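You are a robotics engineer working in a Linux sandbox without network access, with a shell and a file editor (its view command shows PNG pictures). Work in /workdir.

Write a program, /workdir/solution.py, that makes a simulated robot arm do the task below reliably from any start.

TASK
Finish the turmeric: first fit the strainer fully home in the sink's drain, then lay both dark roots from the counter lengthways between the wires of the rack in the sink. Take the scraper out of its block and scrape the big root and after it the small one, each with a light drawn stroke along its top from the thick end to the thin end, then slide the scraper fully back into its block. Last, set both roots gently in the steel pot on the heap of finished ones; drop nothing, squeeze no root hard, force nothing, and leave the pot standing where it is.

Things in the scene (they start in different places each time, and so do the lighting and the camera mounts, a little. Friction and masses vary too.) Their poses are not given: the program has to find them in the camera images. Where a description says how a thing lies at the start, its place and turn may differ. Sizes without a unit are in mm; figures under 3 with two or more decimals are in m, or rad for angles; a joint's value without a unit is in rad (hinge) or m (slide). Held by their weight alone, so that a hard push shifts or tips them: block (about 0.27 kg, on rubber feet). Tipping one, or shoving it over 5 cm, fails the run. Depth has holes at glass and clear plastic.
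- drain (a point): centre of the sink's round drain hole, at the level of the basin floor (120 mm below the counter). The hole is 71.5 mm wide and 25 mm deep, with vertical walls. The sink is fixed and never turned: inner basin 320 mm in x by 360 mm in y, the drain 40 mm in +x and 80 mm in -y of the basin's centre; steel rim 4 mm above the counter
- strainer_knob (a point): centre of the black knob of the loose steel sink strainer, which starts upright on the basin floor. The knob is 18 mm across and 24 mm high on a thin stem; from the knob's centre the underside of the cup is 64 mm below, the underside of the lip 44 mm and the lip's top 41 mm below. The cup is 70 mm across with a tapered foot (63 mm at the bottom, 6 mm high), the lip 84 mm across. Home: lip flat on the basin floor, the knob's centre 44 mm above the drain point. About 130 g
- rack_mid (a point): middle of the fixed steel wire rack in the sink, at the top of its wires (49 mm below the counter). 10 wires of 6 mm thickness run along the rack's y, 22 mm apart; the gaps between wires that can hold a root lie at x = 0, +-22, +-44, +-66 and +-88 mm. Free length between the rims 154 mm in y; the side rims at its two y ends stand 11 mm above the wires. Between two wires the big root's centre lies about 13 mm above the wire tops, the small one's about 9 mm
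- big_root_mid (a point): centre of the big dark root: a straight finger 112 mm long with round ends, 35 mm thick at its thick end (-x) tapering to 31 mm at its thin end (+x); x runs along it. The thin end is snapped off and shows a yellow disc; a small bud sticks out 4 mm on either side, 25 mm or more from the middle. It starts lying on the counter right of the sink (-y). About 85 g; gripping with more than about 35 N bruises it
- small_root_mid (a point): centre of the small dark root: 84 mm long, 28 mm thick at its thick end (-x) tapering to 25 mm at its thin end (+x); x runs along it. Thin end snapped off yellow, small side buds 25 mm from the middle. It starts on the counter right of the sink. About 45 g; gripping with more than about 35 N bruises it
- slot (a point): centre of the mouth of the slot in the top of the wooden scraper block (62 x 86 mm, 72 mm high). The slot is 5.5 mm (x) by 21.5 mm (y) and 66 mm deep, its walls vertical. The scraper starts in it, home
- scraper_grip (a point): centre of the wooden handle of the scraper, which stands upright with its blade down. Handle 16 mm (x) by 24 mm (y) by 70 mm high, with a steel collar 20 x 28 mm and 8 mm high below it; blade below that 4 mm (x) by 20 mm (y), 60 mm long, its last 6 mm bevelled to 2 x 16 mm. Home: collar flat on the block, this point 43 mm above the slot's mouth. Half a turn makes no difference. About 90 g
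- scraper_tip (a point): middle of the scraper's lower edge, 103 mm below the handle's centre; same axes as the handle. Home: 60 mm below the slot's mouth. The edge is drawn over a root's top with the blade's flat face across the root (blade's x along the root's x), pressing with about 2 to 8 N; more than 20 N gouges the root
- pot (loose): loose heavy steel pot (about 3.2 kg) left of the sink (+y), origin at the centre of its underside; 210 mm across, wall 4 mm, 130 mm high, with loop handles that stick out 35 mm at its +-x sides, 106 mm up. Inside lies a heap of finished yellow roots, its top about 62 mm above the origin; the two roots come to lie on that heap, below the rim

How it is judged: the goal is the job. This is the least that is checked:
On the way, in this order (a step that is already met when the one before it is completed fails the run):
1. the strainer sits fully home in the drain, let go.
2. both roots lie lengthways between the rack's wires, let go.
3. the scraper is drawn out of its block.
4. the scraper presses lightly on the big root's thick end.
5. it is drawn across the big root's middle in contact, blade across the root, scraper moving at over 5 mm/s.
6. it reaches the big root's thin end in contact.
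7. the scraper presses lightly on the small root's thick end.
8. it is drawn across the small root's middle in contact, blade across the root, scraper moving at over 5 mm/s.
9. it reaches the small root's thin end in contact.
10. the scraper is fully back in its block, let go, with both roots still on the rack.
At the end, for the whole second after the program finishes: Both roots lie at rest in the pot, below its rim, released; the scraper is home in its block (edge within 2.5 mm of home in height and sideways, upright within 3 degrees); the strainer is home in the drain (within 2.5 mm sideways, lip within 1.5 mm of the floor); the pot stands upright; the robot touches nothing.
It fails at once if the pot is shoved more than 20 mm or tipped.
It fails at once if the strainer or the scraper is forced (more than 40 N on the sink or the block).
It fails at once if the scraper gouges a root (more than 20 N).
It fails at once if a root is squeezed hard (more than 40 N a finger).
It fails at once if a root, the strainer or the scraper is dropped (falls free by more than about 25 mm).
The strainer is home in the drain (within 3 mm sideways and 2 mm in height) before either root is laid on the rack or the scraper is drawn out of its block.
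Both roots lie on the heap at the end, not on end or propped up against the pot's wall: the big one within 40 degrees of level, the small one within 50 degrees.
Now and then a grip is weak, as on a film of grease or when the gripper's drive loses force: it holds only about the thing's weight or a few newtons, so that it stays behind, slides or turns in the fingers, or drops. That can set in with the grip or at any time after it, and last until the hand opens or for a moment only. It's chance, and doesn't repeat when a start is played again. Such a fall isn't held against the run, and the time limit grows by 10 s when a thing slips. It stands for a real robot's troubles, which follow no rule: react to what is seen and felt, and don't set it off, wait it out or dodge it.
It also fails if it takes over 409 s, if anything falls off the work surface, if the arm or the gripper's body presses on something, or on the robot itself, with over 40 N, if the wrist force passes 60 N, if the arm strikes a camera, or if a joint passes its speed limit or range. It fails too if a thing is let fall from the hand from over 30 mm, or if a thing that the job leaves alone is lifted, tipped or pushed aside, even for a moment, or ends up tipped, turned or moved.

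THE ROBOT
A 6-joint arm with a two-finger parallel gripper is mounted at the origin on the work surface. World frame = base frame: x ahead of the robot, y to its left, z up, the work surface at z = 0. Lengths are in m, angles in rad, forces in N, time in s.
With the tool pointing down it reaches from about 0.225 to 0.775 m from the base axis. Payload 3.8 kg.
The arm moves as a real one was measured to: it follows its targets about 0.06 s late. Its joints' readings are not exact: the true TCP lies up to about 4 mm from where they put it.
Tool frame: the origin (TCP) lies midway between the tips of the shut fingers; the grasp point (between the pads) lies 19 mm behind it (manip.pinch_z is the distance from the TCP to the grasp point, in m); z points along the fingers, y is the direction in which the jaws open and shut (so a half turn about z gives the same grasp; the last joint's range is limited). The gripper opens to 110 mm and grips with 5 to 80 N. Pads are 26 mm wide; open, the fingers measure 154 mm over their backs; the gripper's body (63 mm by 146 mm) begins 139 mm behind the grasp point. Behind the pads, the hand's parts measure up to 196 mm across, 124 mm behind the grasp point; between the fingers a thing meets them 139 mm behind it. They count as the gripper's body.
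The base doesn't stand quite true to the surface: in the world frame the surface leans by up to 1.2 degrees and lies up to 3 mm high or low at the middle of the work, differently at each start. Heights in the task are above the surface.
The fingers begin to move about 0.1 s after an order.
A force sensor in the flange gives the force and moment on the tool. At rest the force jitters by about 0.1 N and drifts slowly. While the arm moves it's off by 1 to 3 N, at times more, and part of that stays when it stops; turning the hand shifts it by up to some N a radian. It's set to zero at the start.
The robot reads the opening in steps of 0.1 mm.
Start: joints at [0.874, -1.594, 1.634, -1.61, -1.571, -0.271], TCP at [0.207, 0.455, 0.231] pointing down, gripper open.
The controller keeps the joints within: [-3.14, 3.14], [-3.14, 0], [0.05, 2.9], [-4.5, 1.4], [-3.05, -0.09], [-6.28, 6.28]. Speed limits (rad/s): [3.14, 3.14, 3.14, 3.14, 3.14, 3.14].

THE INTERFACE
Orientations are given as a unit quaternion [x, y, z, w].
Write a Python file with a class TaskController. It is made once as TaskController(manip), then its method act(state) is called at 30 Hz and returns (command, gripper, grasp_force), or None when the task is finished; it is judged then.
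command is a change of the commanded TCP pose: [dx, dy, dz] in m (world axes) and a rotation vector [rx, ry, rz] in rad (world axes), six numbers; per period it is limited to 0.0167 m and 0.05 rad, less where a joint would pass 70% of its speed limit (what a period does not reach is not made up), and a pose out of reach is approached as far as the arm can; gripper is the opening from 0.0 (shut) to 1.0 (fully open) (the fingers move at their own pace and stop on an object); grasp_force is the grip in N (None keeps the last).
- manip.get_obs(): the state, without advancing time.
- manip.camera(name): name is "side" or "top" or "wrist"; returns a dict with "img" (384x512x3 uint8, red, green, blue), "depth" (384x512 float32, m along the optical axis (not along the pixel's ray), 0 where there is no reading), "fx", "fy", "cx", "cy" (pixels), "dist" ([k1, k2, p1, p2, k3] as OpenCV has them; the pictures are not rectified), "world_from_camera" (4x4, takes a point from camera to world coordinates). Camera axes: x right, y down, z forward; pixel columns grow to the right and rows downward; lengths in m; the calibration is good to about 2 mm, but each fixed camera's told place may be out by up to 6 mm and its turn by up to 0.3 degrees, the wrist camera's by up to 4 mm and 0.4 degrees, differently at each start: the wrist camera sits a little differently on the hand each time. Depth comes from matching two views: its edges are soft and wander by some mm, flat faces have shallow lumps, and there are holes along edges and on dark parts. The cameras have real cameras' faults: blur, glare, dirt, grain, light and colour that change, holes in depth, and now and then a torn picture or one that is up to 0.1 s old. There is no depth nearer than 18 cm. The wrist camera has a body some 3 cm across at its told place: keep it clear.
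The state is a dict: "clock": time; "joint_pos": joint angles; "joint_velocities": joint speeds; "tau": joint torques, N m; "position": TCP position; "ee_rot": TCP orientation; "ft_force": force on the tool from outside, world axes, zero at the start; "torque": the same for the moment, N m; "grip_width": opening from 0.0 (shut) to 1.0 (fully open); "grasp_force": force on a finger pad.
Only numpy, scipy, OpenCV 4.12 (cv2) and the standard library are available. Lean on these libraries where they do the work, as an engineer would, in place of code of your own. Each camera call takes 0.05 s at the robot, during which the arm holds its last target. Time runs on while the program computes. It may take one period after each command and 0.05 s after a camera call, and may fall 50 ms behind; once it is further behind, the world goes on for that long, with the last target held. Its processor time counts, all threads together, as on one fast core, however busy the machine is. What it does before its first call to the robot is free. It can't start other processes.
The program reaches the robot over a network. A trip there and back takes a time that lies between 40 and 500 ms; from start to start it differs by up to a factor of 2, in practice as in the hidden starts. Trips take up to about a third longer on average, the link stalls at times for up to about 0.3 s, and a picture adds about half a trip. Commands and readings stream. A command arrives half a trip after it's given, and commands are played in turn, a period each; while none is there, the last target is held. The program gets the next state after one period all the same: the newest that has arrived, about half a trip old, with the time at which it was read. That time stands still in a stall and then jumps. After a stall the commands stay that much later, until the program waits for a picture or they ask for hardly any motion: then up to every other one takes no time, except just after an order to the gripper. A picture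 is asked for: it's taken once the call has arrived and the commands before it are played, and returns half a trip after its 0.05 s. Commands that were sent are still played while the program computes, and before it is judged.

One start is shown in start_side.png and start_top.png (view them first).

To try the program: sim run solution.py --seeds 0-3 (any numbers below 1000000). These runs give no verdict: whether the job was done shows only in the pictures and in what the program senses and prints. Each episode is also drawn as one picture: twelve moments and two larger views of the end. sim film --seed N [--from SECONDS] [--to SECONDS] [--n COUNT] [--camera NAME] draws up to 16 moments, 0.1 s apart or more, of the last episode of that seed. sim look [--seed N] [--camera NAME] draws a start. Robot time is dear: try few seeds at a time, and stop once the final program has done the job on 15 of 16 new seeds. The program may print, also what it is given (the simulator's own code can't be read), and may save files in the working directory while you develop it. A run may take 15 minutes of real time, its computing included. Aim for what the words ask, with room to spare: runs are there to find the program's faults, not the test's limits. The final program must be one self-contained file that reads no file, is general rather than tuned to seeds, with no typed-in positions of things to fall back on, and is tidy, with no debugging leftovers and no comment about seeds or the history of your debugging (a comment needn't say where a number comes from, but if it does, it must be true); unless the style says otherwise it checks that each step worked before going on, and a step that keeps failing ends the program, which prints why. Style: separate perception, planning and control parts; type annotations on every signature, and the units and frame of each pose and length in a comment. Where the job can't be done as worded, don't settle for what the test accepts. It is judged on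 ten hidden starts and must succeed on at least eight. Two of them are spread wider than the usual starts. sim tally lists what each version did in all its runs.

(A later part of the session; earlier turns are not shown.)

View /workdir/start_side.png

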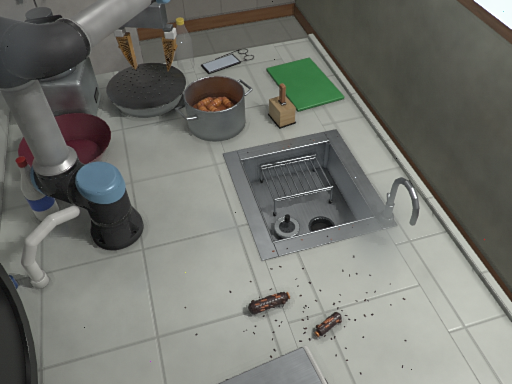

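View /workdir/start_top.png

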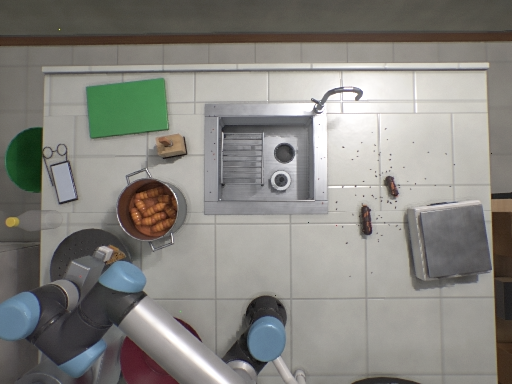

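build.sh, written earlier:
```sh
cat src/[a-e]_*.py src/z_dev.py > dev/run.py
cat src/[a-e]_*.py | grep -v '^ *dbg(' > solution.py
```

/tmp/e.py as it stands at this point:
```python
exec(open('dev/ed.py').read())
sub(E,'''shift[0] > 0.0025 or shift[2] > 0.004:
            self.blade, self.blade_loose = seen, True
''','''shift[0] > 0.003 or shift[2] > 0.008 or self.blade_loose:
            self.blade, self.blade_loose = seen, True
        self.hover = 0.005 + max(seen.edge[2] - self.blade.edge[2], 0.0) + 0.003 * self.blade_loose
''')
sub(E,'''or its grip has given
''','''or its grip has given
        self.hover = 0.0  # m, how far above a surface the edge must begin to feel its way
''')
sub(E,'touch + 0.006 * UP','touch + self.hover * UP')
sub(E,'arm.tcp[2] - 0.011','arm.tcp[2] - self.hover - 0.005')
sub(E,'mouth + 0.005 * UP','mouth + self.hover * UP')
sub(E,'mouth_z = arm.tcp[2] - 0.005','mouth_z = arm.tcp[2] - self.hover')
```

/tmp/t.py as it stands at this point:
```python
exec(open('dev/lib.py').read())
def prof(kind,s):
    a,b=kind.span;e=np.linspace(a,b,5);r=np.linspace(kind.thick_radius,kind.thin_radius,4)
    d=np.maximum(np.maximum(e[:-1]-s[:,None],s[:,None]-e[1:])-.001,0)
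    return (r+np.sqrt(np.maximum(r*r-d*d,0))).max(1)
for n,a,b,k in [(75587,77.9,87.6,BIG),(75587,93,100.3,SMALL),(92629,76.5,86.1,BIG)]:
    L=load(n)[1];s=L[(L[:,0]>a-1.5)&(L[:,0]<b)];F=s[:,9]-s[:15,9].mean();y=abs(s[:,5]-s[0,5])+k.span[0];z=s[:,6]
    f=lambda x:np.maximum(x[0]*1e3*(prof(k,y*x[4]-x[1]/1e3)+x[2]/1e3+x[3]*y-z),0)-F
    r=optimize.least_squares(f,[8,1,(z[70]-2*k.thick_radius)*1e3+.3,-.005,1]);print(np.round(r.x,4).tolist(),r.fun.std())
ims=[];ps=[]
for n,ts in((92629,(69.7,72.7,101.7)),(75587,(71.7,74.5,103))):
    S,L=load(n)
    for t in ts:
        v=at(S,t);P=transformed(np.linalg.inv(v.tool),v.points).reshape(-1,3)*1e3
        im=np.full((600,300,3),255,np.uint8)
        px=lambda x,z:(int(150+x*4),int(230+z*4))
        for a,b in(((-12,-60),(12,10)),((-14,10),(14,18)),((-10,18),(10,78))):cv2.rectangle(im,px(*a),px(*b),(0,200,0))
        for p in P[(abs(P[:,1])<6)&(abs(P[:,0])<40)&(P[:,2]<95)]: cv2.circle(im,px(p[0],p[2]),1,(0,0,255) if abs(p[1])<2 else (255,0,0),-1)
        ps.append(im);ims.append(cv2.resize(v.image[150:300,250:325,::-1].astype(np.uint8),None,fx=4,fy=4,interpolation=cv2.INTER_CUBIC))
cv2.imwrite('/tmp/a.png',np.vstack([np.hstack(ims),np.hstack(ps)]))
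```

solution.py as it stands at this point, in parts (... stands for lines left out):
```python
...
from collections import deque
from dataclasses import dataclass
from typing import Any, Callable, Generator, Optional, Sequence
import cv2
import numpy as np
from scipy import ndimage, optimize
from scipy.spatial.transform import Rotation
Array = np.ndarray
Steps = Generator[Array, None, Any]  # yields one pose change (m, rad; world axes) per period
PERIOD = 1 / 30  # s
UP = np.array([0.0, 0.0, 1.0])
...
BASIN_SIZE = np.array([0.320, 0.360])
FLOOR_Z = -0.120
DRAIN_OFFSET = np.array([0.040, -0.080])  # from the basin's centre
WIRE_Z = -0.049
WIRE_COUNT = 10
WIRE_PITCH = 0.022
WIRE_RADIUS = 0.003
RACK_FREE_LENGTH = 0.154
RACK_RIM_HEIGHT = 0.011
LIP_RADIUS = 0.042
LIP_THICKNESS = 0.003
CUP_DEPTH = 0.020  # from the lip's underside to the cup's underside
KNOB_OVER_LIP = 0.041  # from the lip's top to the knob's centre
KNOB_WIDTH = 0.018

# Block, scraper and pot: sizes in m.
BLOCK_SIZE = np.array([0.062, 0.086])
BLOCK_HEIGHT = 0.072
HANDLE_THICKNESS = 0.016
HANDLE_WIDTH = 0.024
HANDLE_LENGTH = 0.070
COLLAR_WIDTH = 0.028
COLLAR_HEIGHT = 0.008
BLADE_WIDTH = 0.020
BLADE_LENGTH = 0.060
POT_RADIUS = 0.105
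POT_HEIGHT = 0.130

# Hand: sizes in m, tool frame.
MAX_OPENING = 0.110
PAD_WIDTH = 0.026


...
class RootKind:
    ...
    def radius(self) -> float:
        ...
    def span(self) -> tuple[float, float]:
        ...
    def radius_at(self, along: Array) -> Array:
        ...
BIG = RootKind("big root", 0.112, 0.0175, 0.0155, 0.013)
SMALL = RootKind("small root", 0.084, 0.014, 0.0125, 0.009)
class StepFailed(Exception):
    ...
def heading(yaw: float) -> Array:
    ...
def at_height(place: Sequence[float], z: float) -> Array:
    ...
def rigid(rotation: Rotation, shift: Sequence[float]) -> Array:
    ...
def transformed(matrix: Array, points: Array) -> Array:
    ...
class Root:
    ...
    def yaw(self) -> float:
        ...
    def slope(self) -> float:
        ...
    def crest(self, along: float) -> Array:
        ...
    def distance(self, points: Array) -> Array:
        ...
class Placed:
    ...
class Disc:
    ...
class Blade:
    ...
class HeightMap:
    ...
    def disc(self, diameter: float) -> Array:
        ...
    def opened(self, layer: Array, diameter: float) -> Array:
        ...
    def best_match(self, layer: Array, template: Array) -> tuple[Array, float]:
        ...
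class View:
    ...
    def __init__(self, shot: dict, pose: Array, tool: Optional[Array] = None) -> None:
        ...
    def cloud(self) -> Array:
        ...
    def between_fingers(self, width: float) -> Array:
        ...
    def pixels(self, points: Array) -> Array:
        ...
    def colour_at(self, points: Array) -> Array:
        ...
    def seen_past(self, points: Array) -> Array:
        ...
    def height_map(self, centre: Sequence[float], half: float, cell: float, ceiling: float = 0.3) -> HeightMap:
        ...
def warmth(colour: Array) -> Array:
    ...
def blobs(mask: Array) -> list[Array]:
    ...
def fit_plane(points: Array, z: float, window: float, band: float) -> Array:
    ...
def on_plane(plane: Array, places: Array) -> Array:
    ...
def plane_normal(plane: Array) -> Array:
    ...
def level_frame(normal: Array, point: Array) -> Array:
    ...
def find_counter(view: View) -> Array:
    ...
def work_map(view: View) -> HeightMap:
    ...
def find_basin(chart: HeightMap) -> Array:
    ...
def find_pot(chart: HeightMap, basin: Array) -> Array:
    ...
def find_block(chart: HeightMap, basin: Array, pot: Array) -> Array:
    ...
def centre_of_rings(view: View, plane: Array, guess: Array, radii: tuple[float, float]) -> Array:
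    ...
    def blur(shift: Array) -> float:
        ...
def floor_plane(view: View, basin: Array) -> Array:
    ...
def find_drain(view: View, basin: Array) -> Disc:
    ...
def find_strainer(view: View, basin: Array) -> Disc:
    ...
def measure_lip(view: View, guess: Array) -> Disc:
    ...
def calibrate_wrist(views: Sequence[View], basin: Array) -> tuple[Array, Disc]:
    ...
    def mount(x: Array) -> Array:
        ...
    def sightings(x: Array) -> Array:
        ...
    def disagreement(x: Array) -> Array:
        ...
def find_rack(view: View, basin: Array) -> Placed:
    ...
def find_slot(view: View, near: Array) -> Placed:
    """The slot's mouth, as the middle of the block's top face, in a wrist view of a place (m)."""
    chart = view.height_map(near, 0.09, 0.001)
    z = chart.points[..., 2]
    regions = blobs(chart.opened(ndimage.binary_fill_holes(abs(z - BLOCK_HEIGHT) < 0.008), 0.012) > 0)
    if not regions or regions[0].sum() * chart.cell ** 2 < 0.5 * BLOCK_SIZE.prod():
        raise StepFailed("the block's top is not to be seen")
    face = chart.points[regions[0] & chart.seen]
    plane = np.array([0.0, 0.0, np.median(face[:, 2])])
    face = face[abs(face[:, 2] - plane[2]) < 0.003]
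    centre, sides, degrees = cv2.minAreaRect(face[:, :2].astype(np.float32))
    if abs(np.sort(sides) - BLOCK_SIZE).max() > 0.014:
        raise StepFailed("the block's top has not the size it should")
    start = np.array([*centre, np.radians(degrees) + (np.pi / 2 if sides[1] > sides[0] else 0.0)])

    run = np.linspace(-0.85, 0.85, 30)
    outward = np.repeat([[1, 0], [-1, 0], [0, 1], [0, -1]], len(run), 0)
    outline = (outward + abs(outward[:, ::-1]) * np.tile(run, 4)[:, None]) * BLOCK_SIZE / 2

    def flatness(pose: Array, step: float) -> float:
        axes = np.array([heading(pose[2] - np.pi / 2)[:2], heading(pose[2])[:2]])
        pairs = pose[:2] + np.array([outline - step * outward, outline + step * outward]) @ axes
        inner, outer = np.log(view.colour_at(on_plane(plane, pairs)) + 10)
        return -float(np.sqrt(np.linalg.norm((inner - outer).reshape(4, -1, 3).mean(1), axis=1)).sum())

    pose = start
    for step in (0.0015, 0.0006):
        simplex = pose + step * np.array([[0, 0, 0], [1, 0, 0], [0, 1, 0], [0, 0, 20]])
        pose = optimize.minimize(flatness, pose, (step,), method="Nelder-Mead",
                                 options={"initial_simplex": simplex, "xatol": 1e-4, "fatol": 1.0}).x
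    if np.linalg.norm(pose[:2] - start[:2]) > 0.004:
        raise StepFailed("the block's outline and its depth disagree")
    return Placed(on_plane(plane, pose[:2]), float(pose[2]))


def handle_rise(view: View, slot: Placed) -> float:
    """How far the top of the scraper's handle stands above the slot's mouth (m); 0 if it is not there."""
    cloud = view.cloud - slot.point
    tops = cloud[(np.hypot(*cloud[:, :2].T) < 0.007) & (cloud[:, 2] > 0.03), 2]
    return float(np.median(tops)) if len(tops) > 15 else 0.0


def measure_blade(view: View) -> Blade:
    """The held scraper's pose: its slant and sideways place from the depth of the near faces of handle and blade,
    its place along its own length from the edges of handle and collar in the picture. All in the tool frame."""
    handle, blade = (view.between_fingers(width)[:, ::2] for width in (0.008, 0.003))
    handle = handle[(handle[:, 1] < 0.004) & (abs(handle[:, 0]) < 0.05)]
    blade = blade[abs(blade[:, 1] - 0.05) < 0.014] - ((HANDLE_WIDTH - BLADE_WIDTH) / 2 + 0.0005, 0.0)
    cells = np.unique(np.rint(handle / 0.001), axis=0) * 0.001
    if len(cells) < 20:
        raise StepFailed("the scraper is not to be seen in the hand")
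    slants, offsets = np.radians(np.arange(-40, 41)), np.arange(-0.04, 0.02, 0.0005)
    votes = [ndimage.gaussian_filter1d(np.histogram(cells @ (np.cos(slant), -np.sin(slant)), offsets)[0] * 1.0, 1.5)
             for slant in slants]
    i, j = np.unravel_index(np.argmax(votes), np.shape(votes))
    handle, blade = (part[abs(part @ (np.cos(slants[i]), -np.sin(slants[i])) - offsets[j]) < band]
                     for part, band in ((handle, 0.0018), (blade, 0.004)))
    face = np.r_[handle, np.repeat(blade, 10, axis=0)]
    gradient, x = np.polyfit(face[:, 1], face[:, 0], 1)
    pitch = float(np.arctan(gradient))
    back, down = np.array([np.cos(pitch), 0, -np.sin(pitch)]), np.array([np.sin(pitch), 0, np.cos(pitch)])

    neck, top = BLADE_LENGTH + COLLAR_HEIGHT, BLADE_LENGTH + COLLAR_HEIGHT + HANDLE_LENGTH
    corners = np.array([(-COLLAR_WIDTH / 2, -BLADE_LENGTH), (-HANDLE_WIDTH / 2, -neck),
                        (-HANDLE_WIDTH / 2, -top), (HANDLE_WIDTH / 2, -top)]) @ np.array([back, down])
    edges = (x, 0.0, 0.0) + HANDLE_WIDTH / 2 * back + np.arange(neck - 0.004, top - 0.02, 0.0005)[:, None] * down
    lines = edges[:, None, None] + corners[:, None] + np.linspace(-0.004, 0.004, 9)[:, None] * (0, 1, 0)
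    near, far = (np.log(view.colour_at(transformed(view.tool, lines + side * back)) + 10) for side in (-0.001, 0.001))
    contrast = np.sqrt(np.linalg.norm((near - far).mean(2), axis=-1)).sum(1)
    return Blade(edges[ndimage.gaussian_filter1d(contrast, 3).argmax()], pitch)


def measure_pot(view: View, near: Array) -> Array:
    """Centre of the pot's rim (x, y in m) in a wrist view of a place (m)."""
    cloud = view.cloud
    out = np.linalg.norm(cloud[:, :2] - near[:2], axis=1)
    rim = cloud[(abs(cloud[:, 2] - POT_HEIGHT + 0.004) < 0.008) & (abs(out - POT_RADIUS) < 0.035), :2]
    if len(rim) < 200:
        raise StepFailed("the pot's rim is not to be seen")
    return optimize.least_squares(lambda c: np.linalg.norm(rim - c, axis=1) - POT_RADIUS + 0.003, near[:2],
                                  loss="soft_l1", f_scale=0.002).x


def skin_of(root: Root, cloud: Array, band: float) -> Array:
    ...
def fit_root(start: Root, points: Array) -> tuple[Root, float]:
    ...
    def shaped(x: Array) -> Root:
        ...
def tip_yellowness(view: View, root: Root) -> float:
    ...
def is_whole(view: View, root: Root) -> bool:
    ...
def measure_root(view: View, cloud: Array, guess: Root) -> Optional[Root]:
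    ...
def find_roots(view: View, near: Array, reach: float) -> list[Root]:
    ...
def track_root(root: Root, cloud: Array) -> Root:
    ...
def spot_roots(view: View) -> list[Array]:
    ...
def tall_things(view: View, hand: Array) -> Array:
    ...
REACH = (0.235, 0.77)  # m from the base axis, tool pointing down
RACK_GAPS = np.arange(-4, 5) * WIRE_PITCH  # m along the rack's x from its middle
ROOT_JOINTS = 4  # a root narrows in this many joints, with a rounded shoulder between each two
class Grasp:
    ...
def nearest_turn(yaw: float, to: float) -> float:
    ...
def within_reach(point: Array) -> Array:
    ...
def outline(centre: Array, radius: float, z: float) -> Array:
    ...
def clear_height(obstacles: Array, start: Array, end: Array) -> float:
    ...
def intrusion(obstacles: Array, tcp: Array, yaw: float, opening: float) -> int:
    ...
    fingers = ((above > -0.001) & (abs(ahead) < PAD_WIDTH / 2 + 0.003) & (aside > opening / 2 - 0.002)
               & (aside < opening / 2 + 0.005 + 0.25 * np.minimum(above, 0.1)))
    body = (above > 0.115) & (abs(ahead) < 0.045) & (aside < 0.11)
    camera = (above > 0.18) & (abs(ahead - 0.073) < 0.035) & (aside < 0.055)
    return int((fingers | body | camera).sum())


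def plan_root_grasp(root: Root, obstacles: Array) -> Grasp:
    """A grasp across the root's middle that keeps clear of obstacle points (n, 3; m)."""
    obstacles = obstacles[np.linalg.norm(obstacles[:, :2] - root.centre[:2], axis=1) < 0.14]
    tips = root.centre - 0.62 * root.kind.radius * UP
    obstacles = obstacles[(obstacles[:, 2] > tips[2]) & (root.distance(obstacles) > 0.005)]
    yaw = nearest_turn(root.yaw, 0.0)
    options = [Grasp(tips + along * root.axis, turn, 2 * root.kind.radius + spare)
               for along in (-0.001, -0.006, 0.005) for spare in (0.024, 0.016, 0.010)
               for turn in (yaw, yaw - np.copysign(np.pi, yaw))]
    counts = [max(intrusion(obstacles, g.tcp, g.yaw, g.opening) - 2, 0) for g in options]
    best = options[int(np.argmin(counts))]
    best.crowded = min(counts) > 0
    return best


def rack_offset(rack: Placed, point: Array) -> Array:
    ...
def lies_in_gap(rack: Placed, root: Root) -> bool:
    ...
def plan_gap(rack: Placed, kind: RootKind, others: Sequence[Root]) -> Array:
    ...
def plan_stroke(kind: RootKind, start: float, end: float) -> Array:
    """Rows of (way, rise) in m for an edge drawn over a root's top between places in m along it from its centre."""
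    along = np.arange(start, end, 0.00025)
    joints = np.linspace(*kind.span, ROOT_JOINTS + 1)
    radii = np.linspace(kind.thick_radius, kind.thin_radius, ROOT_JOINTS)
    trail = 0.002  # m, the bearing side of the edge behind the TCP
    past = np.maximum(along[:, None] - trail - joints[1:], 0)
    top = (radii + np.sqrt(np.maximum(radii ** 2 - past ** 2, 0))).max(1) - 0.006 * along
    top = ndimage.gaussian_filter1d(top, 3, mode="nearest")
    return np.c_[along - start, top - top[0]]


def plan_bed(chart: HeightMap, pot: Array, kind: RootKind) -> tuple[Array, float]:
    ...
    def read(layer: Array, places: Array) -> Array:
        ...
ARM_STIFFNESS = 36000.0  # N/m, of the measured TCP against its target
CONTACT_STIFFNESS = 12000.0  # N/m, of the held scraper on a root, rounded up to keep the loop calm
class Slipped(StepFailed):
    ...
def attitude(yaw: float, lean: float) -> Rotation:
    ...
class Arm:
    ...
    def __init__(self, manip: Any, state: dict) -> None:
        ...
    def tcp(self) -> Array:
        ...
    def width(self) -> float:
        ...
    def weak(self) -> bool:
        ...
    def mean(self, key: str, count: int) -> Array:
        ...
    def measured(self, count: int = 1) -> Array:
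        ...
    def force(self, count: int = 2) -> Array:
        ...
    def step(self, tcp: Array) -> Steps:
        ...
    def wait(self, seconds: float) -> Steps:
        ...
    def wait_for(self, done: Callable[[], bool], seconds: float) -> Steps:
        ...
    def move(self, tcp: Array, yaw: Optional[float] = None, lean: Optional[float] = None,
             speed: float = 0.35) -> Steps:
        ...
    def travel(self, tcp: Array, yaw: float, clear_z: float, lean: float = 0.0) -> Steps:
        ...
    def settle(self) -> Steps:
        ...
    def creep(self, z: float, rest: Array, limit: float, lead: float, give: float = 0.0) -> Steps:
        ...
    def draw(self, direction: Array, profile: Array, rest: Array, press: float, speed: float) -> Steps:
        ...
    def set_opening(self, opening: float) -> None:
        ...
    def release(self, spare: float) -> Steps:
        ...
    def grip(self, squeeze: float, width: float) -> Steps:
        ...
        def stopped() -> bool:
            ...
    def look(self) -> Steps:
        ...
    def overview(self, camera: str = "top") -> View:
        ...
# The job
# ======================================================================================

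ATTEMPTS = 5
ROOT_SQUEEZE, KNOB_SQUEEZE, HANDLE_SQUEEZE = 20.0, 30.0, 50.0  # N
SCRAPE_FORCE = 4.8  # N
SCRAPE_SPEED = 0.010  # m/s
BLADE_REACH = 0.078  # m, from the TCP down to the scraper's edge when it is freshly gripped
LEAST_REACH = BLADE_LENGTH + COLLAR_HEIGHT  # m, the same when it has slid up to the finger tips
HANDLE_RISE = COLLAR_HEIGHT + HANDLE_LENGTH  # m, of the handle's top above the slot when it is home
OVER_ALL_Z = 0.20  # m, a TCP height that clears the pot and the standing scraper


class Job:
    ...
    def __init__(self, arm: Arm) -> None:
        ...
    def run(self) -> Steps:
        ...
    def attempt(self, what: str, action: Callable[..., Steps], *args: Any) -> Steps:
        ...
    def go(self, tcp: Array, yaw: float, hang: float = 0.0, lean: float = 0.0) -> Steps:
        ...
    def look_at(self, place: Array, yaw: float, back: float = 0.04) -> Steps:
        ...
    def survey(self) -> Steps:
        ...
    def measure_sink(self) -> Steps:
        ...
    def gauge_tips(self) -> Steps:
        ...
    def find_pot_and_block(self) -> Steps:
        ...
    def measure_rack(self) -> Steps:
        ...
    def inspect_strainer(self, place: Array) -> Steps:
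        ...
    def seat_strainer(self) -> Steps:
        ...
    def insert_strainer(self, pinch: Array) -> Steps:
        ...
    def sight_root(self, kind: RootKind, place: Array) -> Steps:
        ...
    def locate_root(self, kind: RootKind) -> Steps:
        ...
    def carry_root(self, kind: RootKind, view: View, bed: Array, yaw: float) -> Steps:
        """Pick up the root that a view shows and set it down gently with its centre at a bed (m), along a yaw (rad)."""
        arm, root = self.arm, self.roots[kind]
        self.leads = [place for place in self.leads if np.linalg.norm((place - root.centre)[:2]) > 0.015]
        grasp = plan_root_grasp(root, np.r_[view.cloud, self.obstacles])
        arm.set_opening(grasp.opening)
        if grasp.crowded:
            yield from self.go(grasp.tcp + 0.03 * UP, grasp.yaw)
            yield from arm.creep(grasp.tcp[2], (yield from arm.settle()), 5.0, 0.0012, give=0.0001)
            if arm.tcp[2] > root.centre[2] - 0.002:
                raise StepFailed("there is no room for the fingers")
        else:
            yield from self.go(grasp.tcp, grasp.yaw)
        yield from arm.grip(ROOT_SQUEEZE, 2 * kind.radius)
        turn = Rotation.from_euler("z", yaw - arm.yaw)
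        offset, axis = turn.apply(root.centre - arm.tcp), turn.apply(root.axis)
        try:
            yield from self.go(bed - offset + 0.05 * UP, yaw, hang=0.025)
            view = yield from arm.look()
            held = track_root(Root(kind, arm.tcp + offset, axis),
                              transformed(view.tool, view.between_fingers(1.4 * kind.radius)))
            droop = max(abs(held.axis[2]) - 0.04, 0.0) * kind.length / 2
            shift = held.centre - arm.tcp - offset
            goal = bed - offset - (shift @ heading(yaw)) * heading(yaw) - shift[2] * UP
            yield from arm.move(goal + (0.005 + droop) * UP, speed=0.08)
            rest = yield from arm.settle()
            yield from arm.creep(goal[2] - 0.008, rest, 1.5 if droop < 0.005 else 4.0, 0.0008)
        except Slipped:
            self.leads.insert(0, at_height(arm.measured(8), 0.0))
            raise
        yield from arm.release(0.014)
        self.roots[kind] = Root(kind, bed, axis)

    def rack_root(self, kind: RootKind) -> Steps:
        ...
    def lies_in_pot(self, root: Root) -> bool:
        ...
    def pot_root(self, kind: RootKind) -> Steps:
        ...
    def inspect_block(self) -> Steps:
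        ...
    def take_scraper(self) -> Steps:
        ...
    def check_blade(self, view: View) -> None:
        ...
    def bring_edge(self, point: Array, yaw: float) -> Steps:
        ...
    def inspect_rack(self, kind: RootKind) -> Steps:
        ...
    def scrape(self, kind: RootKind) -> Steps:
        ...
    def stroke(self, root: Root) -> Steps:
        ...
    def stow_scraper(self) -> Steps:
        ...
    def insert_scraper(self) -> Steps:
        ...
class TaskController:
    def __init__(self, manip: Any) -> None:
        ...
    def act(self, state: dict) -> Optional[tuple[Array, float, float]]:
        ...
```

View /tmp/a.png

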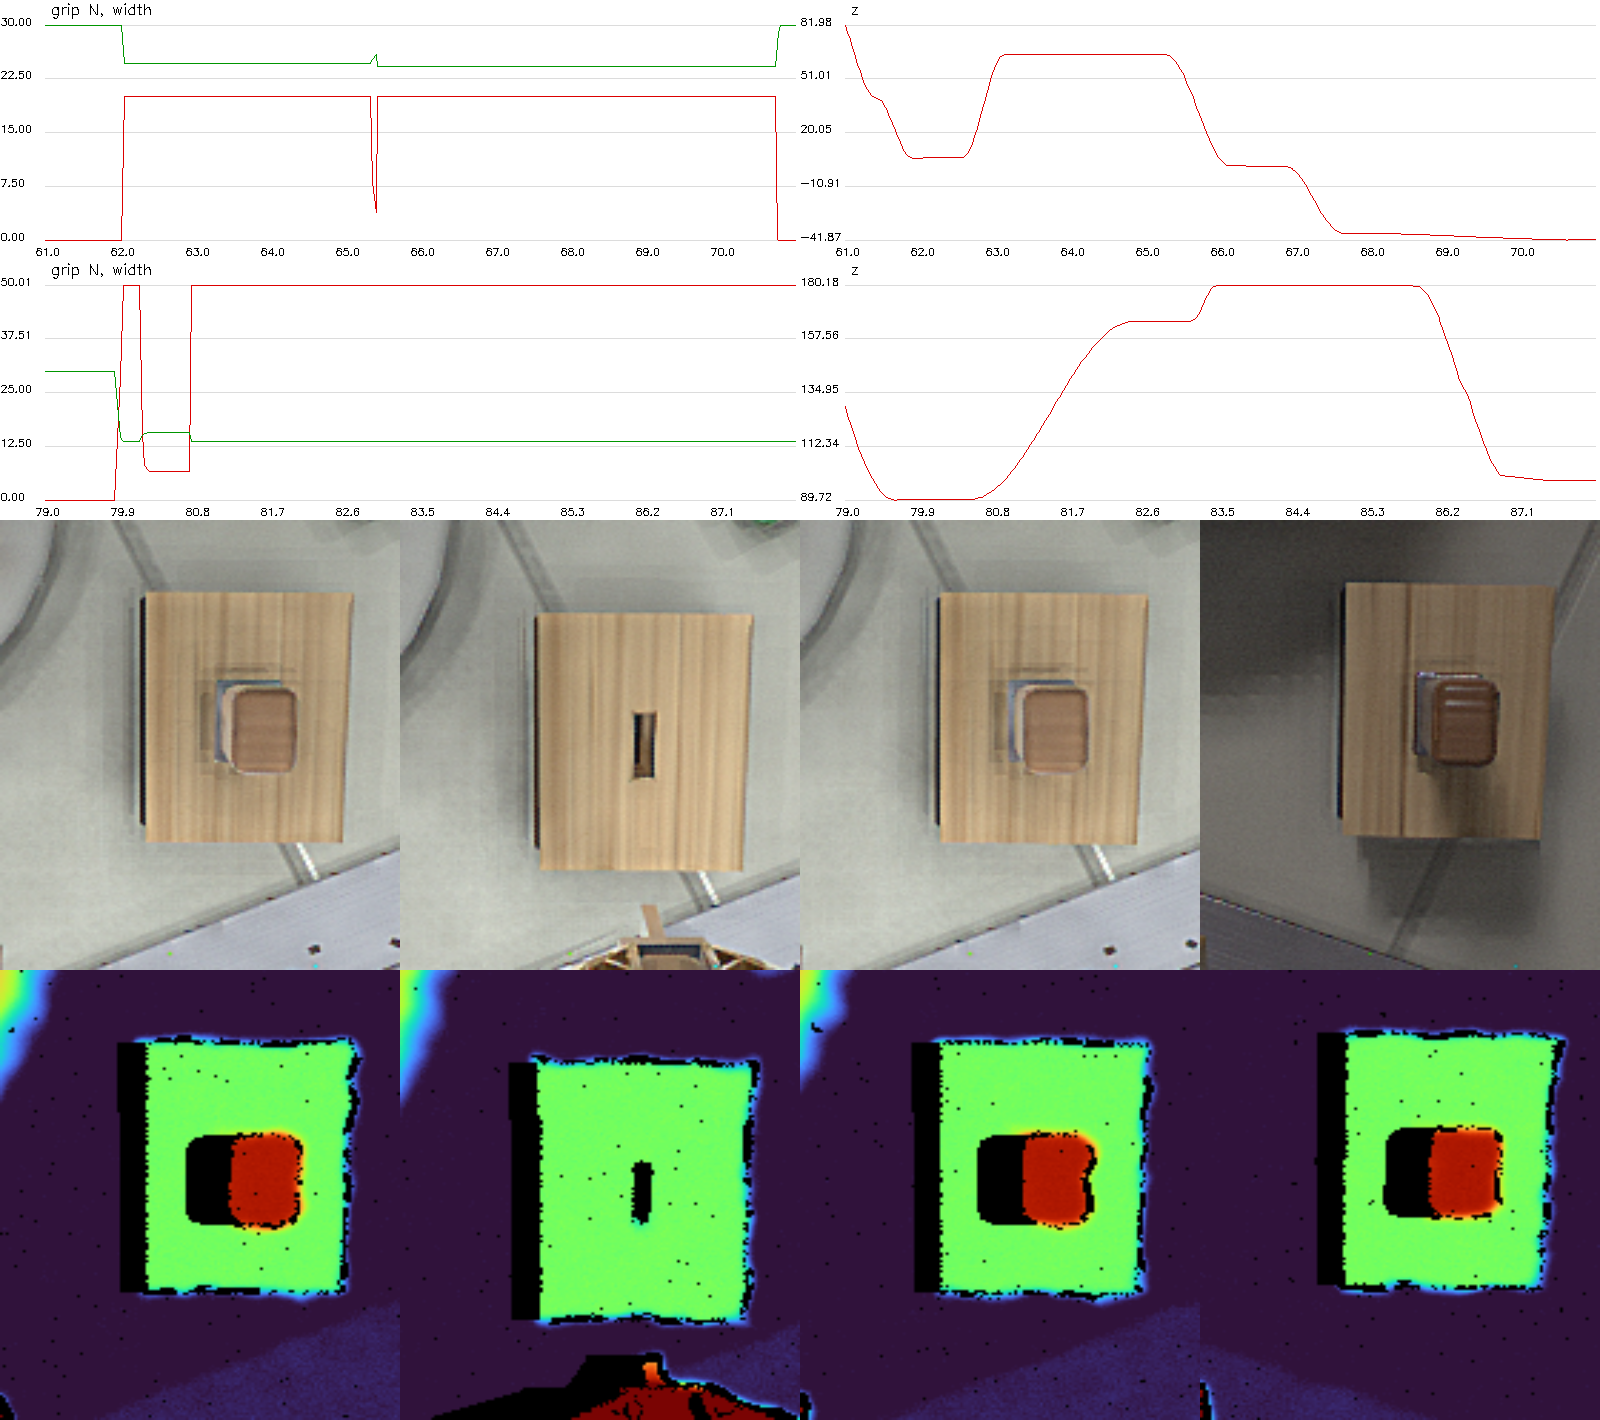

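```bash
cd /workdir; cat > /tmp/e.py <<'EOF'
exec(open('dev/ed.py').read())
between(B,'    start = np.array([*centre, np.radians','def handle_rise','''    rough_yaw = np.radians(degrees) + (np.pi / 2 if sides[1] > sides[0] else 0.0)
    shifts = np.arange(-0.006, 0.0061, 0.00025)

    def sharpest(yaw: float, size: float, other: float) -> tuple[float, Array]:
        """Contrast, and shift (x, y in m) along a heading, of the best pair of edges a size (m) apart."""
        side, shift, run = np.meshgrid((-0.5, 0.5), shifts, np.linspace(-0.42, 0.42, 16), indexing="ij")
        places = (centre + (side * size + shift)[..., None] * heading(yaw)[:2]
                  + (run * other)[..., None] * heading(yaw + np.pi / 2)[:2])
        colours = view.colour_at(on_plane(plane, places)).mean(2)
        change = np.linalg.norm(ndimage.gaussian_filter1d(colours, 3, axis=1, order=1), axis=-1)
        contrast = np.sqrt(change).sum(0)
        return contrast.max(), shifts[contrast.argmax()] * heading(yaw)[:2]

    fits = []
    for yaw in rough_yaw + np.radians(np.arange(-3, 3.1, 0.5)):
        (lengthways, shift_y), (crossways, shift_x) = (sharpest(yaw, *BLOCK_SIZE[::-1]),
                                                       sharpest(yaw - np.pi / 2, *BLOCK_SIZE))
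        fits.append((lengthways + crossways, Placed(on_plane(plane, centre + shift_x + shift_y), float(yaw))))
    return max(fits, key=lambda fit: fit[0])[1]


''')
between(B,'    neck, top = BLADE_LENGTH','def measure_pot','''    face_point = np.array([x, 0.0, 0.0])
    offset = view.between_fingers(0.010) - face_point
    butt = offset[(offset @ back > 0.003) & (offset @ back < HANDLE_WIDTH - 0.004) & (offset[:, 2] < 0.004)] @ down
    if len(butt) < 12:
        butt = [np.percentile(handle[:, 1], 2)]  # slid up too near the camera for depth: this errs on the long side
    return Blade(face_point + HANDLE_WIDTH / 2 * back + (np.median(butt) + SCRAPER_LENGTH) * down, pitch)


''')
sub(B,'from the edges of handle and collar in the picture. All',"from the depth of the handle's top. All")
sub(A,'BLADE_LENGTH = 0.060\n','BLADE_LENGTH = 0.060\nSCRAPER_LENGTH = BLADE_LENGTH + COLLAR_HEIGHT + HANDLE_LENGTH\n')
sub(A,'COLLAR_WIDTH = 0.028\n','')
sub(E,'BLADE_REACH = 0.078','BLADE_REACH = 0.094')
sub(E,'shift[2] > 0.008','shift[2] > 0.003')
sub(E,'self.hover = 0.005 +','self.hover = 0.0045 +')
sub(D,'36000.0','22000.0')
sub(C,'trail = 0.002 ','trail = 0.0024 ')
sub(C,'''def plan_root_grasp(root: Root, obstacles: Array) -> Grasp:
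    """A grasp across the root's middle that keeps clear of obstacle points (n, 3; m)."""''','''def plan_root_grasp(root: Root, obstacles: Array, near_yaw: float) -> Grasp:
    """A grasp across the root's middle that keeps clear of obstacle points (n, 3; m), if it can near a yaw (rad)."""''')
sub(C,'nearest_turn(root.yaw, 0.0)','nearest_turn(root.yaw, near_yaw)')
sub(E,'self.obstacles])\n        dbg("grasp"','self.obstacles], (arm.yaw + np.pi / 2) / 2)\n        dbg("grasp"')
EOF
python3 /tmp/e.py; sh build.sh; python3 -c "
exec(open('dev/lib.py').read())
for n,p,ts in((92629,(.622,.31),(75.3,76.9,88.8,110.4,111.4,158.6,180.6)),(71293,(.612,.337),(75,76.8,121.2,145.6))):
  S,L=load(n)
  for t in ts:
    v=at(S,t);t0=time.time();b=find_slot(v,p);print(b.point*1e3,round(b.yaw,3),time.time()-t0)
" && sim run dev/run.py --seeds 6-8 | grep -v ' cand \|done: \(su\|me\|ga\|fi\)'
```

```text
[620.66 309.64  71.89] 1.138 0.04393601417541504
[620.97 309.71  71.63] 1.138 0.04290127754211426
[620.92 309.61  71.46] 1.135 0.03717446327209473
[620.74 309.61  71.63] 1.14 0.04050946235656738
[620.61 309.66  71.6 ] 1.137 0.039137840270996094
[620.59 309.84  71.55] 1.138 0.04027438163757324
[620.52 309.82  71.66] 1.137 0.03994488716125488
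[612.62 337.44  71.67] 1.936 0.03634381294250488
[612.21 337.39  71.88] 1.933 0.03831601142883301
[612.43 337.25  71.84] 1.936 0.03805375099182129
[612.32 337.16  71.91] 1.929 0.04284024238586426
seed 6: ran (214.99 s, 2.17 s of it while the program computed)
  peaks (forces smoothed over 0.04 s; joint_speed as a share of its limit): {'wrist_N': 8.09, 'joint_speed': 0.46}
  printed:
        13.6 fix [-1.83  1.26  0.  ] [ 2.04 -2.05 -8.34] [ 607.99  -82.35 -122.78] [  3.83  -7.89 999.96]
        26.4 gauge -2.541 -4.656
        27.0 pot, block [364. 396.] [560. 340.]
        29.3 lip [-127.83    2.07   23.57] [  3.44  -2.18 999.99] 20.565
        46.8 seated [ 0.14 -0.04  0.18] -0.004 1.243
        49.3 lip [-0.2   0.01  4.06] [   0.23    2.03 1000.  ] 0.539
      49.3 s  done: seat the strainer
        51.0 rack [-56.67 174.72  70.67] 91.0
        53.7 grasp 57.0 2.244 False
        67.8 set down -1.278 [ 0.29 -0.24 -0.07] 0.0
        70.0 racked [-43.6   -0.11  11.16]
      70.0 s  done: lay the big root on the rack
        73.5 grasp 50.5 2.012 False
        90.6 set down 2.174 [-0.16 -1.99 -2.59] 5.448
        92.8 racked [44.24  1.86  7.9 ]
      92.8 s  done: lay the small root on the rack
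        95.9 slot [558.   341.75  71.17] 1.571 -1.08
        101.3 blade [-1.88  0.   95.23] -0.016
        105.5 blade [-1.3   0.   95.11] -0.011
        111.3 touch 1.746
        113.1 slid -0.265
        121.4 stroke 3.274 4.76 [4.1 4.  4.2 4.3 4.  4.1 4.5 4.4 4.6 3.7 3.9 3.7 4.1 4.1 4.2 4.5 4.1 4.2 4.4 4.5 4.2 4.4 4.4 3.9 3.8 4.2 4.7 4.3 3.9 3.8]
        122.9 blade [-0.78  0.   95.17] -0.007
     122.9 s  done: scrape the big root
        126.2 blade [-1.2   0.   95.17] -0.012
        132.3 touch 1.458
        134.1 slid -1.475
        140.1 stroke 1.889 4.954 [3.9 3.9 3.8 3.9 4.1 3.6 2.6 4.3 4.7 3.7 3.6 2.7 3.7 4.8 4.  3.6 3.5 2.6 4.2 4.2 3.4]
        141.6 blade [-0.3   0.   95.15] -0.002
     141.6 s  done: scrape the small root
        145.1 blade [-1.3  0.  95.2] -0.01
        145.1 slot moved [-0.    0.25 -0.25] 0.0
        166.7 inserted 60.089 [-1.76 -0.85  4.78]
        169.1 slot [558.   341.75  71.1 ] 1.58 -0.974
     169.1 s  done: put the scraper back
        170.9 bed [362.69 390.65] [ 0.   28.   72.16] 0.785
        175.1 grasp 57.0 1.576 False
        188.2 set down -0.842 [-0.66 -0.62  0.03] 0.0
     191.3 s  done: set the big root in the pot
        193.3 bed [362.83 390.66] [ 32.   -16.    70.19] -1.571
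        197.6 grasp 50.5 1.557 False
        210.1 set down 0.155 [ 0.4  -1.73  0.18] 0.0
     212.5 s  done: set the small root in the pot
        hold 32.8-46.8 width 14.9 [14.9,14.9] force 30.0 [30.0@39.2,30.0]
        hold 58.2-67.8 width 31.0 [31.0,31.0] force 19.9 [19.9@59.4,19.9]
        hold 77.7-90.6 width 24.5 [24.2,25.2] force 15.3 [9.1@78.1,20.0]
        hold 99.1-166.7 width 13.7 [13.7,13.7] force 50.0 [50.0@103.4,50.0]
        hold 178.4-188.2 width 30.6 [30.6,30.6] force 19.9 [19.9@188.0,19.9]
        hold 200.7-210.1 width 24.2 [24.2,24.2] force 20.0 [20.0@201.3,20.0]
    saved data/r_11182.pkl
seed 7: ran (191.63 s, 2.5 s of it while the program computed)
  peaks (forces smoothed over 0.04 s; joint_speed as a share of its limit): {'wrist_N': 7.64, 'joint_speed': 0.63}
  printed:
        13.1 fix [-2.46 -0.54  0.  ] [-1.35 -3.95 -6.16] [ 602.14  -89.99 -121.  ] [  6.04  -4.94 999.97]
        21.8 gauge -1.628 -0.266
        22.4 pot, block [360. 360.] [560. 360.]
        24.6 lip [-122.73    1.97   23.67] [   2.21    2.17 1000.  ] 20.558
        38.7 seated [-0.    0.    1.35] -0.002 0.068
        41.1 lip [-0.36  0.07  3.87] [ -4.09  -0.58 999.99] 0.335
      41.1 s  done: seat the strainer
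        42.8 rack [-57.09 174.72  70.26] 91.0
        45.4 grasp 57.0 1.911 False
        57.3 set down 0.75 [ 0.29 -1.1   0.82] 0.0
        59.4 racked [-43.02   1.17  12.24]
      59.4 s  done: lay the big root on the rack
        62.5 grasp 50.5 1.029 False
        73.0 set down 2.214 [ 0.08 -1.29  0.83] 0.0
        75.1 racked [44.65  1.57  9.1 ]
      75.1 s  done: lay the small root on the rack
        79.4 slot [558.18 365.55  71.66] 2.058 0.205
        84.6 blade [-0.57  0.   93.68] -0.011
        89.2 blade [ 0.37  0.   93.67] -0.004
        93.5 touch 1.921
        95.2 slid -0.165
        103.2 stroke 1.794 5.91 [4.2 4.1 4.  4.  4.2 4.  4.  3.1 2.8 5.4 5.3 4.2 3.7 3.8 3.6 2.4 3.3 5.8 4.5 3.9 4.  4.1 2.8 1.8 5.2 5.4 4.5 4.1 3.7]
        104.8 blade [-0.34  0.   93.64] -0.01
     104.8 s  done: scrape the big root
        107.8 blade [-0.51  0.   93.77] -0.009
        112.2 touch 1.834
        114.0 slid -1.038
        119.9 stroke 2.502 4.847 [3.9 3.9 3.9 3.6 4.1 3.6 3.  4.8 4.4 3.5 3.5 2.6 4.7 4.5 3.8 4.  3.1 3.9 4.2 3.8 3.9]
        121.3 blade [-0.83  0.   93.72] -0.013
     121.3 s  done: scrape the small root
        125.3 blade [-0.49  0.   93.65] -0.011
        125.3 slot moved [ 0.06 -0.13 -0.24] 0.003
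        143.5 inserted 60.048 [-1.61 -0.11  4.88]
        145.8 slot [558.31 365.37  71.65] 2.061 0.078
     145.8 s  done: put the scraper back
        147.6 bed [357.4  354.93] [  4.   -20.    72.54] 0.524
        151.4 grasp 57.0 1.578 False
        162.1 set down 1.177 [-0.51 -0.65  0.72] 0.0
     165.2 s  done: set the big root in the pot
        166.7 bed [357.18 354.85] [-32.    12.    69.87] -0.0
        170.8 grasp 50.5 1.559 False
        182.6 set down 0.71 [0.92 0.34 1.5 ] 0.0
     186.3 s  failed to set the small root in the pot: it is not seen lying level on the heap
        188.0 bed [357.28 354.96] [ 0.   36.   76.05] -0.262
     189.1 s  done: set the small root in the pot
        hold 27.9-38.7 width 14.9 [14.9,14.9] force 30.0 [30.0@35.2,30.0]
        hold 49.4-57.3 width 31.0 [31.0,31.0] force 19.9 [19.9@57.3,19.9]
        hold 65.3-73.0 width 24.7 [24.7,24.7] force 20.0 [20.0@67.1,20.0]
        hold 82.4-143.5 width 13.8 [13.8,13.8] force 50.0 [50.0@123.9,50.0]
        hold 154.3-162.1 width 31.0 [31.0,31.0] force 19.9 [19.9@156.3,19.9]
        hold 173.8-182.6 width 24.7 [24.7,24.7] force 20.0 [20.0@176.1,20.0]
    saved data/r_20663.pkl
seed 8: ran (219.96 s, 2.56 s of it while the program computed)
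  peaks (forces smoothed over 0.04 s; joint_speed as a share of its limit): {'wrist_N': 7.85, 'joint_speed': 0.43}
  printed:
        13.8 fix [-2.84 -0.78  0.  ] [ -3.45  -1.36 -11.67] [ 605.91  -85.49 -121.64] [  2.59  -3.78 999.99]
        24.4 gauge -1.952 -1.069
        24.9 pot, block [356. 404.] [576. 376.]
        27.2 lip [-122.36  -39.     23.66] [   1.56    1.44 1000.  ] 20.648
        43.9 seated [-0.   -0.    0.99] -0.003 0.217
        46.3 lip [-0.42 -0.03  3.97] [   1.26   -0.81 1000.  ] 0.382
      46.3 s  done: seat the strainer
        48.2 rack [-46.07 171.12  70.43] 89.0
        51.2 grasp 57.0 1.427 False
        64.2 set down 0.087 [ 0.12 -0.57  0.55] 0.0
        66.5 racked [-43.43   0.18  11.97]
      66.5 s  done: lay the big root on the rack
        69.4 grasp 50.5 -0.737 False
        81.2 set down 1.628 [1.06 0.48 0.96] 0.0
        83.4 racked [45.11  1.19  8.7 ]
      83.4 s  done: lay the small root on the rack
        87.8 slot [571.7 374.4  71.6] 1.765 -0.381
        93.3 blade [ 0.05  0.   94.25] -0.006
        97.7 blade [-0.29  0.   94.19] -0.007
        102.8 touch 1.887
        104.5 slid -0.269
        112.8 stroke 3.088 4.623 [4.1 4.  3.8 3.7 3.9 4.4 3.9 4.2 4.1 3.8 3.9 3.9 4.  4.2 4.2 4.4 3.6 4.4 4.1 4.1 4.2 4.  4.  3.6 4.1 4.4 4.3 4.1 3.7 3.8]
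        114.3 blade [-0.06  0.   94.26] -0.006
     114.3 s  done: scrape the big root
        117.5 blade [-0.56  0.   94.29] -0.011
        122.9 touch 1.971
        124.7 slid 0.36
        130.8 stroke 1.821 4.414 [3.9 3.8 3.7 3.9 3.6 3.5 2.5 3.6 4.3 3.3 3.1 2.7 3.4 4.3 3.8 3.8 3.  2.4 3.6 3.5 3.3 2.8]
        132.3 blade [-1.14  0.   94.23] -0.017
     132.3 s  done: scrape the small root
        136.1 blade [-0.05  0.   94.3 ] -0.005
        136.1 slot moved [-0.27  0.18 -0.21] 0.002
        157.7 inserted 60.058 [-1.8  -1.01  4.85]
        160.1 slot [571.64 374.26  71.55] 1.759 -0.502
     160.1 s  done: put the scraper back
        162.0 bed [353.23 400.28] [ 16.   -12.    73.37] 1.047
        166.2 grasp 57.0 1.55 False
        178.8 set down 0.306 [-0.66 -0.95  0.55] 0.0
     181.4 s  done: set the big root in the pot
        182.8 bed [353.18 400.58] [-36.   12.   70.7] -0.262
        187.3 grasp 42.5 1.53 False
     191.1 s  failed to set the small root in the pot: the fingers shut to 26 mm with 2 N
        194.4 bed [353.22 400.58] [-40.    12.    70.01] -0.0
        198.9 grasp 42.5 1.493 False
        213.4 set down 4.811 [ 2.42  0.94 -1.99] 6.298
     217.2 s  done: set the small root in the pot
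        hold 30.7-43.9 width 14.9 [14.9,14.9] force 30.0 [30.0@39.5,30.0]
        hold 54.8-64.2 width 31.0 [31.0,31.0] force 19.9 [19.9@56.6,19.9]
        hold 72.1-81.2 width 24.7 [24.7,24.7] force 20.0 [20.0@74.5,20.0]
        hold 91.1-157.7 width 13.8 [13.8,13.8] force 50.0 [50.0@95.5,50.0]
        hold 169.5-178.8 width 31.1 [31.1,31.1] force 19.9 [19.9@178.7,19.9]
        hold 202.2-213.4 width 24.1 [24.1,25.7] force 20.0 [4.0@203.5,20.0]
    saved data/r_25681.pkl
seed 6 drawn, picture: /workdir/pics/film_16_6.png
seed 7 drawn, picture: /workdir/pics/film_16_7.png
seed 8 drawn, picture: /workdir/pics/film_16_8.png
3 run
```

```bash
cd /workdir; python3 -c "
exec(open('dev/lib.py').read())
for n,a,b in((11182,77.2,78.8),(25681,203,204),(71293,65.1,65.7),(25681,190,191.1)):
    S,L=load(n);s=L[(L[:,0]>a)&(L[:,0]<b)];print(n);print(np.round(np.array([s[:,0]-a,s[:,6]*1e3,s[:,13],s[:,14]]),1))
S,L=load(20663);a=[at(S,186.3),at(S,189)]
for v in a: print(find_roots(v,v.tool[:3,3]+(0,.04,0),.12))
S,L=load(25681)
sheet([(v,.03,.13) for v in a]+[(at(S,187.3),-.1,0),(at(S,217),.03,.13)])
"
```

View /tmp/a.png

```text
11182
[[ 0.   0.1  0.1  0.1  0.2  0.2  0.2  0.3  0.3  0.3  0.4  0.4  0.4  0.5  0.5  0.5  0.6  0.6  0.6  0.7  0.7  0.7  0.8  0.8  0.8  0.9  0.9  0.9  1.   1.   1.   1.1  1.1  1.1  1.2  1.2  1.2  1.3  1.3  1.3  1.4  1.4  1.4
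   1.5  1.5  1.5  1.6]
 [ 7.4  6.2  5.7  5.6  5.7  5.8  5.8  5.9  5.9  5.9  5.9  5.9  5.9  5.9  5.9  5.9  5.9  5.9  5.9  5.9  5.9  5.9  6.   6.5  7.9  8.8 11.3 15.4 19.7 23.9 29.  33.1 38.6 45.3 49.1 53.8 57.7 60.3 62.8 65.  65.3 65.3 65.3
  65.  64.9 64.9 64.9]
 [50.5 50.5 50.5 50.5 49.9 43.7 30.7 24.7 24.7 24.7 24.7 24.7 24.7 24.5 25.1 25.2 25.2 25.2 25.2 25.2 25.2 25.2 25.2 25.2 25.2 25.2 25.2 25.2 24.2 24.2 24.2 24.2 24.2 24.2 24.2 24.2 24.2 24.2 24.2 24.2 24.2 24.2 24.2
  24.2 24.2 24.2 24.2]
 [ 0.   0.   0.   0.   0.   0.   0.  20.  20.  20.  20.  20.  20.  15.3 10.3  9.3  9.1  9.1  9.1  9.1  9.1  9.1  9.1  9.1  9.1  9.1  9.1  9.1 20.  20.  20.  20.  20.  20.  20.  20.  20.  20.  20.  20.  20.  20.  20.
  20.  20.  20.  20. ]]
25681
[[  0.    0.    0.1   0.1   0.2   0.2   0.2   0.3   0.3   0.3   0.3   0.4   0.4   0.4   0.5   0.5   0.6   0.6   0.6   0.7   0.7   0.7   0.7   0.8   0.8   0.9   0.9   0.9   0.9   1.    1. ]
 [ 45.6  54.1  59.7  71.2  94.2 105.5 116.5 127.3 135.  142.4 151.8 162.7 170.5 175.9 185.1 190.1 193.2 196.5 198.7 199.9 200.3 200.3 200.2 200.  199.9 199.8 199.8 199.9 199.8 199.8 199.8]
 [ 24.1  24.1  24.1  24.1  24.1  24.1  24.1  24.1  24.1  24.1  24.1  24.1  24.4  25.3  25.7  24.1  24.1  24.1  24.1  24.1  24.1  24.1  24.1  24.1  24.1  24.1  24.1  24.1  24.1  24.1  24.1]
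 [ 20.   20.   20.   20.   20.   20.   20.   20.   20.   20.   20.   20.   14.6   6.4   4.   20.   20.   20.   20.   20.   20.   20.   20.   20.   20.   20.   20.   20.   20.   20.   20. ]]
71293
[[ 0.   0.1  0.1  0.1  0.2  0.2  0.2  0.2  0.3  0.3  0.4  0.4  0.4  0.4  0.5  0.5  0.6  0.6]
 [65.  65.  64.9 64.9 64.9 64.8 64.4 63.8 62.7 60.5 59.  56.6 53.8 52.3 49.  45.5 40.  36.2]
 [24.6 24.6 24.6 24.6 24.6 24.6 24.6 24.6 25.2 25.8 24.2 24.2 24.2 24.2 24.2 24.2 24.2 24.2]
 [20.  20.  20.  20.  20.  20.  20.  20.   8.   3.9 20.  20.  20.  20.  20.  20.  20.  20. ]]
25681
[[  0.    0.1   0.1   0.1   0.2   0.2   0.2   0.3   0.3   0.3   0.4   0.4   0.4   0.5   0.5   0.5   0.6   0.6   0.6   0.7   0.7   0.7   0.8   0.8   0.8   0.9   0.9   0.9   1.    1.    1.    1.1]
 [-49.  -49.  -49.  -48.9 -48.9 -48.8 -48.8 -48.8 -48.8 -48.8 -48.8 -48.8 -48.8 -48.8 -48.8 -48.8 -48.8 -48.8 -48.8 -48.8 -48.8 -48.8 -48.8 -48.8 -48.8 -48.8 -48.8 -48.8 -48.8 -48.8 -48.8 -48.8]
 [ 42.5  42.5  40.9  33.4  24.5  24.6  24.6  24.6  24.6  24.1  25.1  25.9  26.   26.2  26.2  26.2  26.2  26.2  26.2  26.2  26.2  26.2  26.2  26.2  26.2  26.2  26.2  26.2  26.2  26.2  29.2  35.6]
 [  0.    0.    0.    0.   20.8  20.   20.   20.   20.   20.7   8.    3.2   2.5   2.3   2.3   2.2   2.2   2.2   2.2   2.2   2.2   2.2   2.2   2.2   2.2   2.2   2.2   2.2   2.2   2.2   0.    0. ]]
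cand big root [360.42 334.15  71.6 ] [-0.82 -0.56  0.09] 0.699679147338747 -0.2162406534955842
[Root(kind=RootKind(name='big root', length=0.112, thick_radius=0.0175, thin_radius=0.0155, rack_rise=0.013), centre=array([0.36, 0.33, 0.07]), axis=array([-0.82, -0.56,  0.09]))]
cand big root [360.77 334.4   71.48] [-0.82 -0.56  0.09] 0.7539859853861821 -0.19329362843269063
cand small root [319.13 373.93  61.54] [ 0.91  0.21 -0.34] 0.7558762984534133 1.3354937580211101
[Root(kind=RootKind(name='big root', length=0.112, thick_radius=0.0175, thin_radius=0.0155, rack_rise=0.013), centre=array([0.36, 0.33, 0.07]), axis=array([-0.82, -0.56,  0.09])), Root(kind=RootKind(name='small root', length=0.084, thick_radius=0.014, thin_radius=0.0125, rack_rise=0.009), centre=array([0.32, 0.37, 0.06]), axis=array([ 0.91,  0.21, -0.34]))]
```

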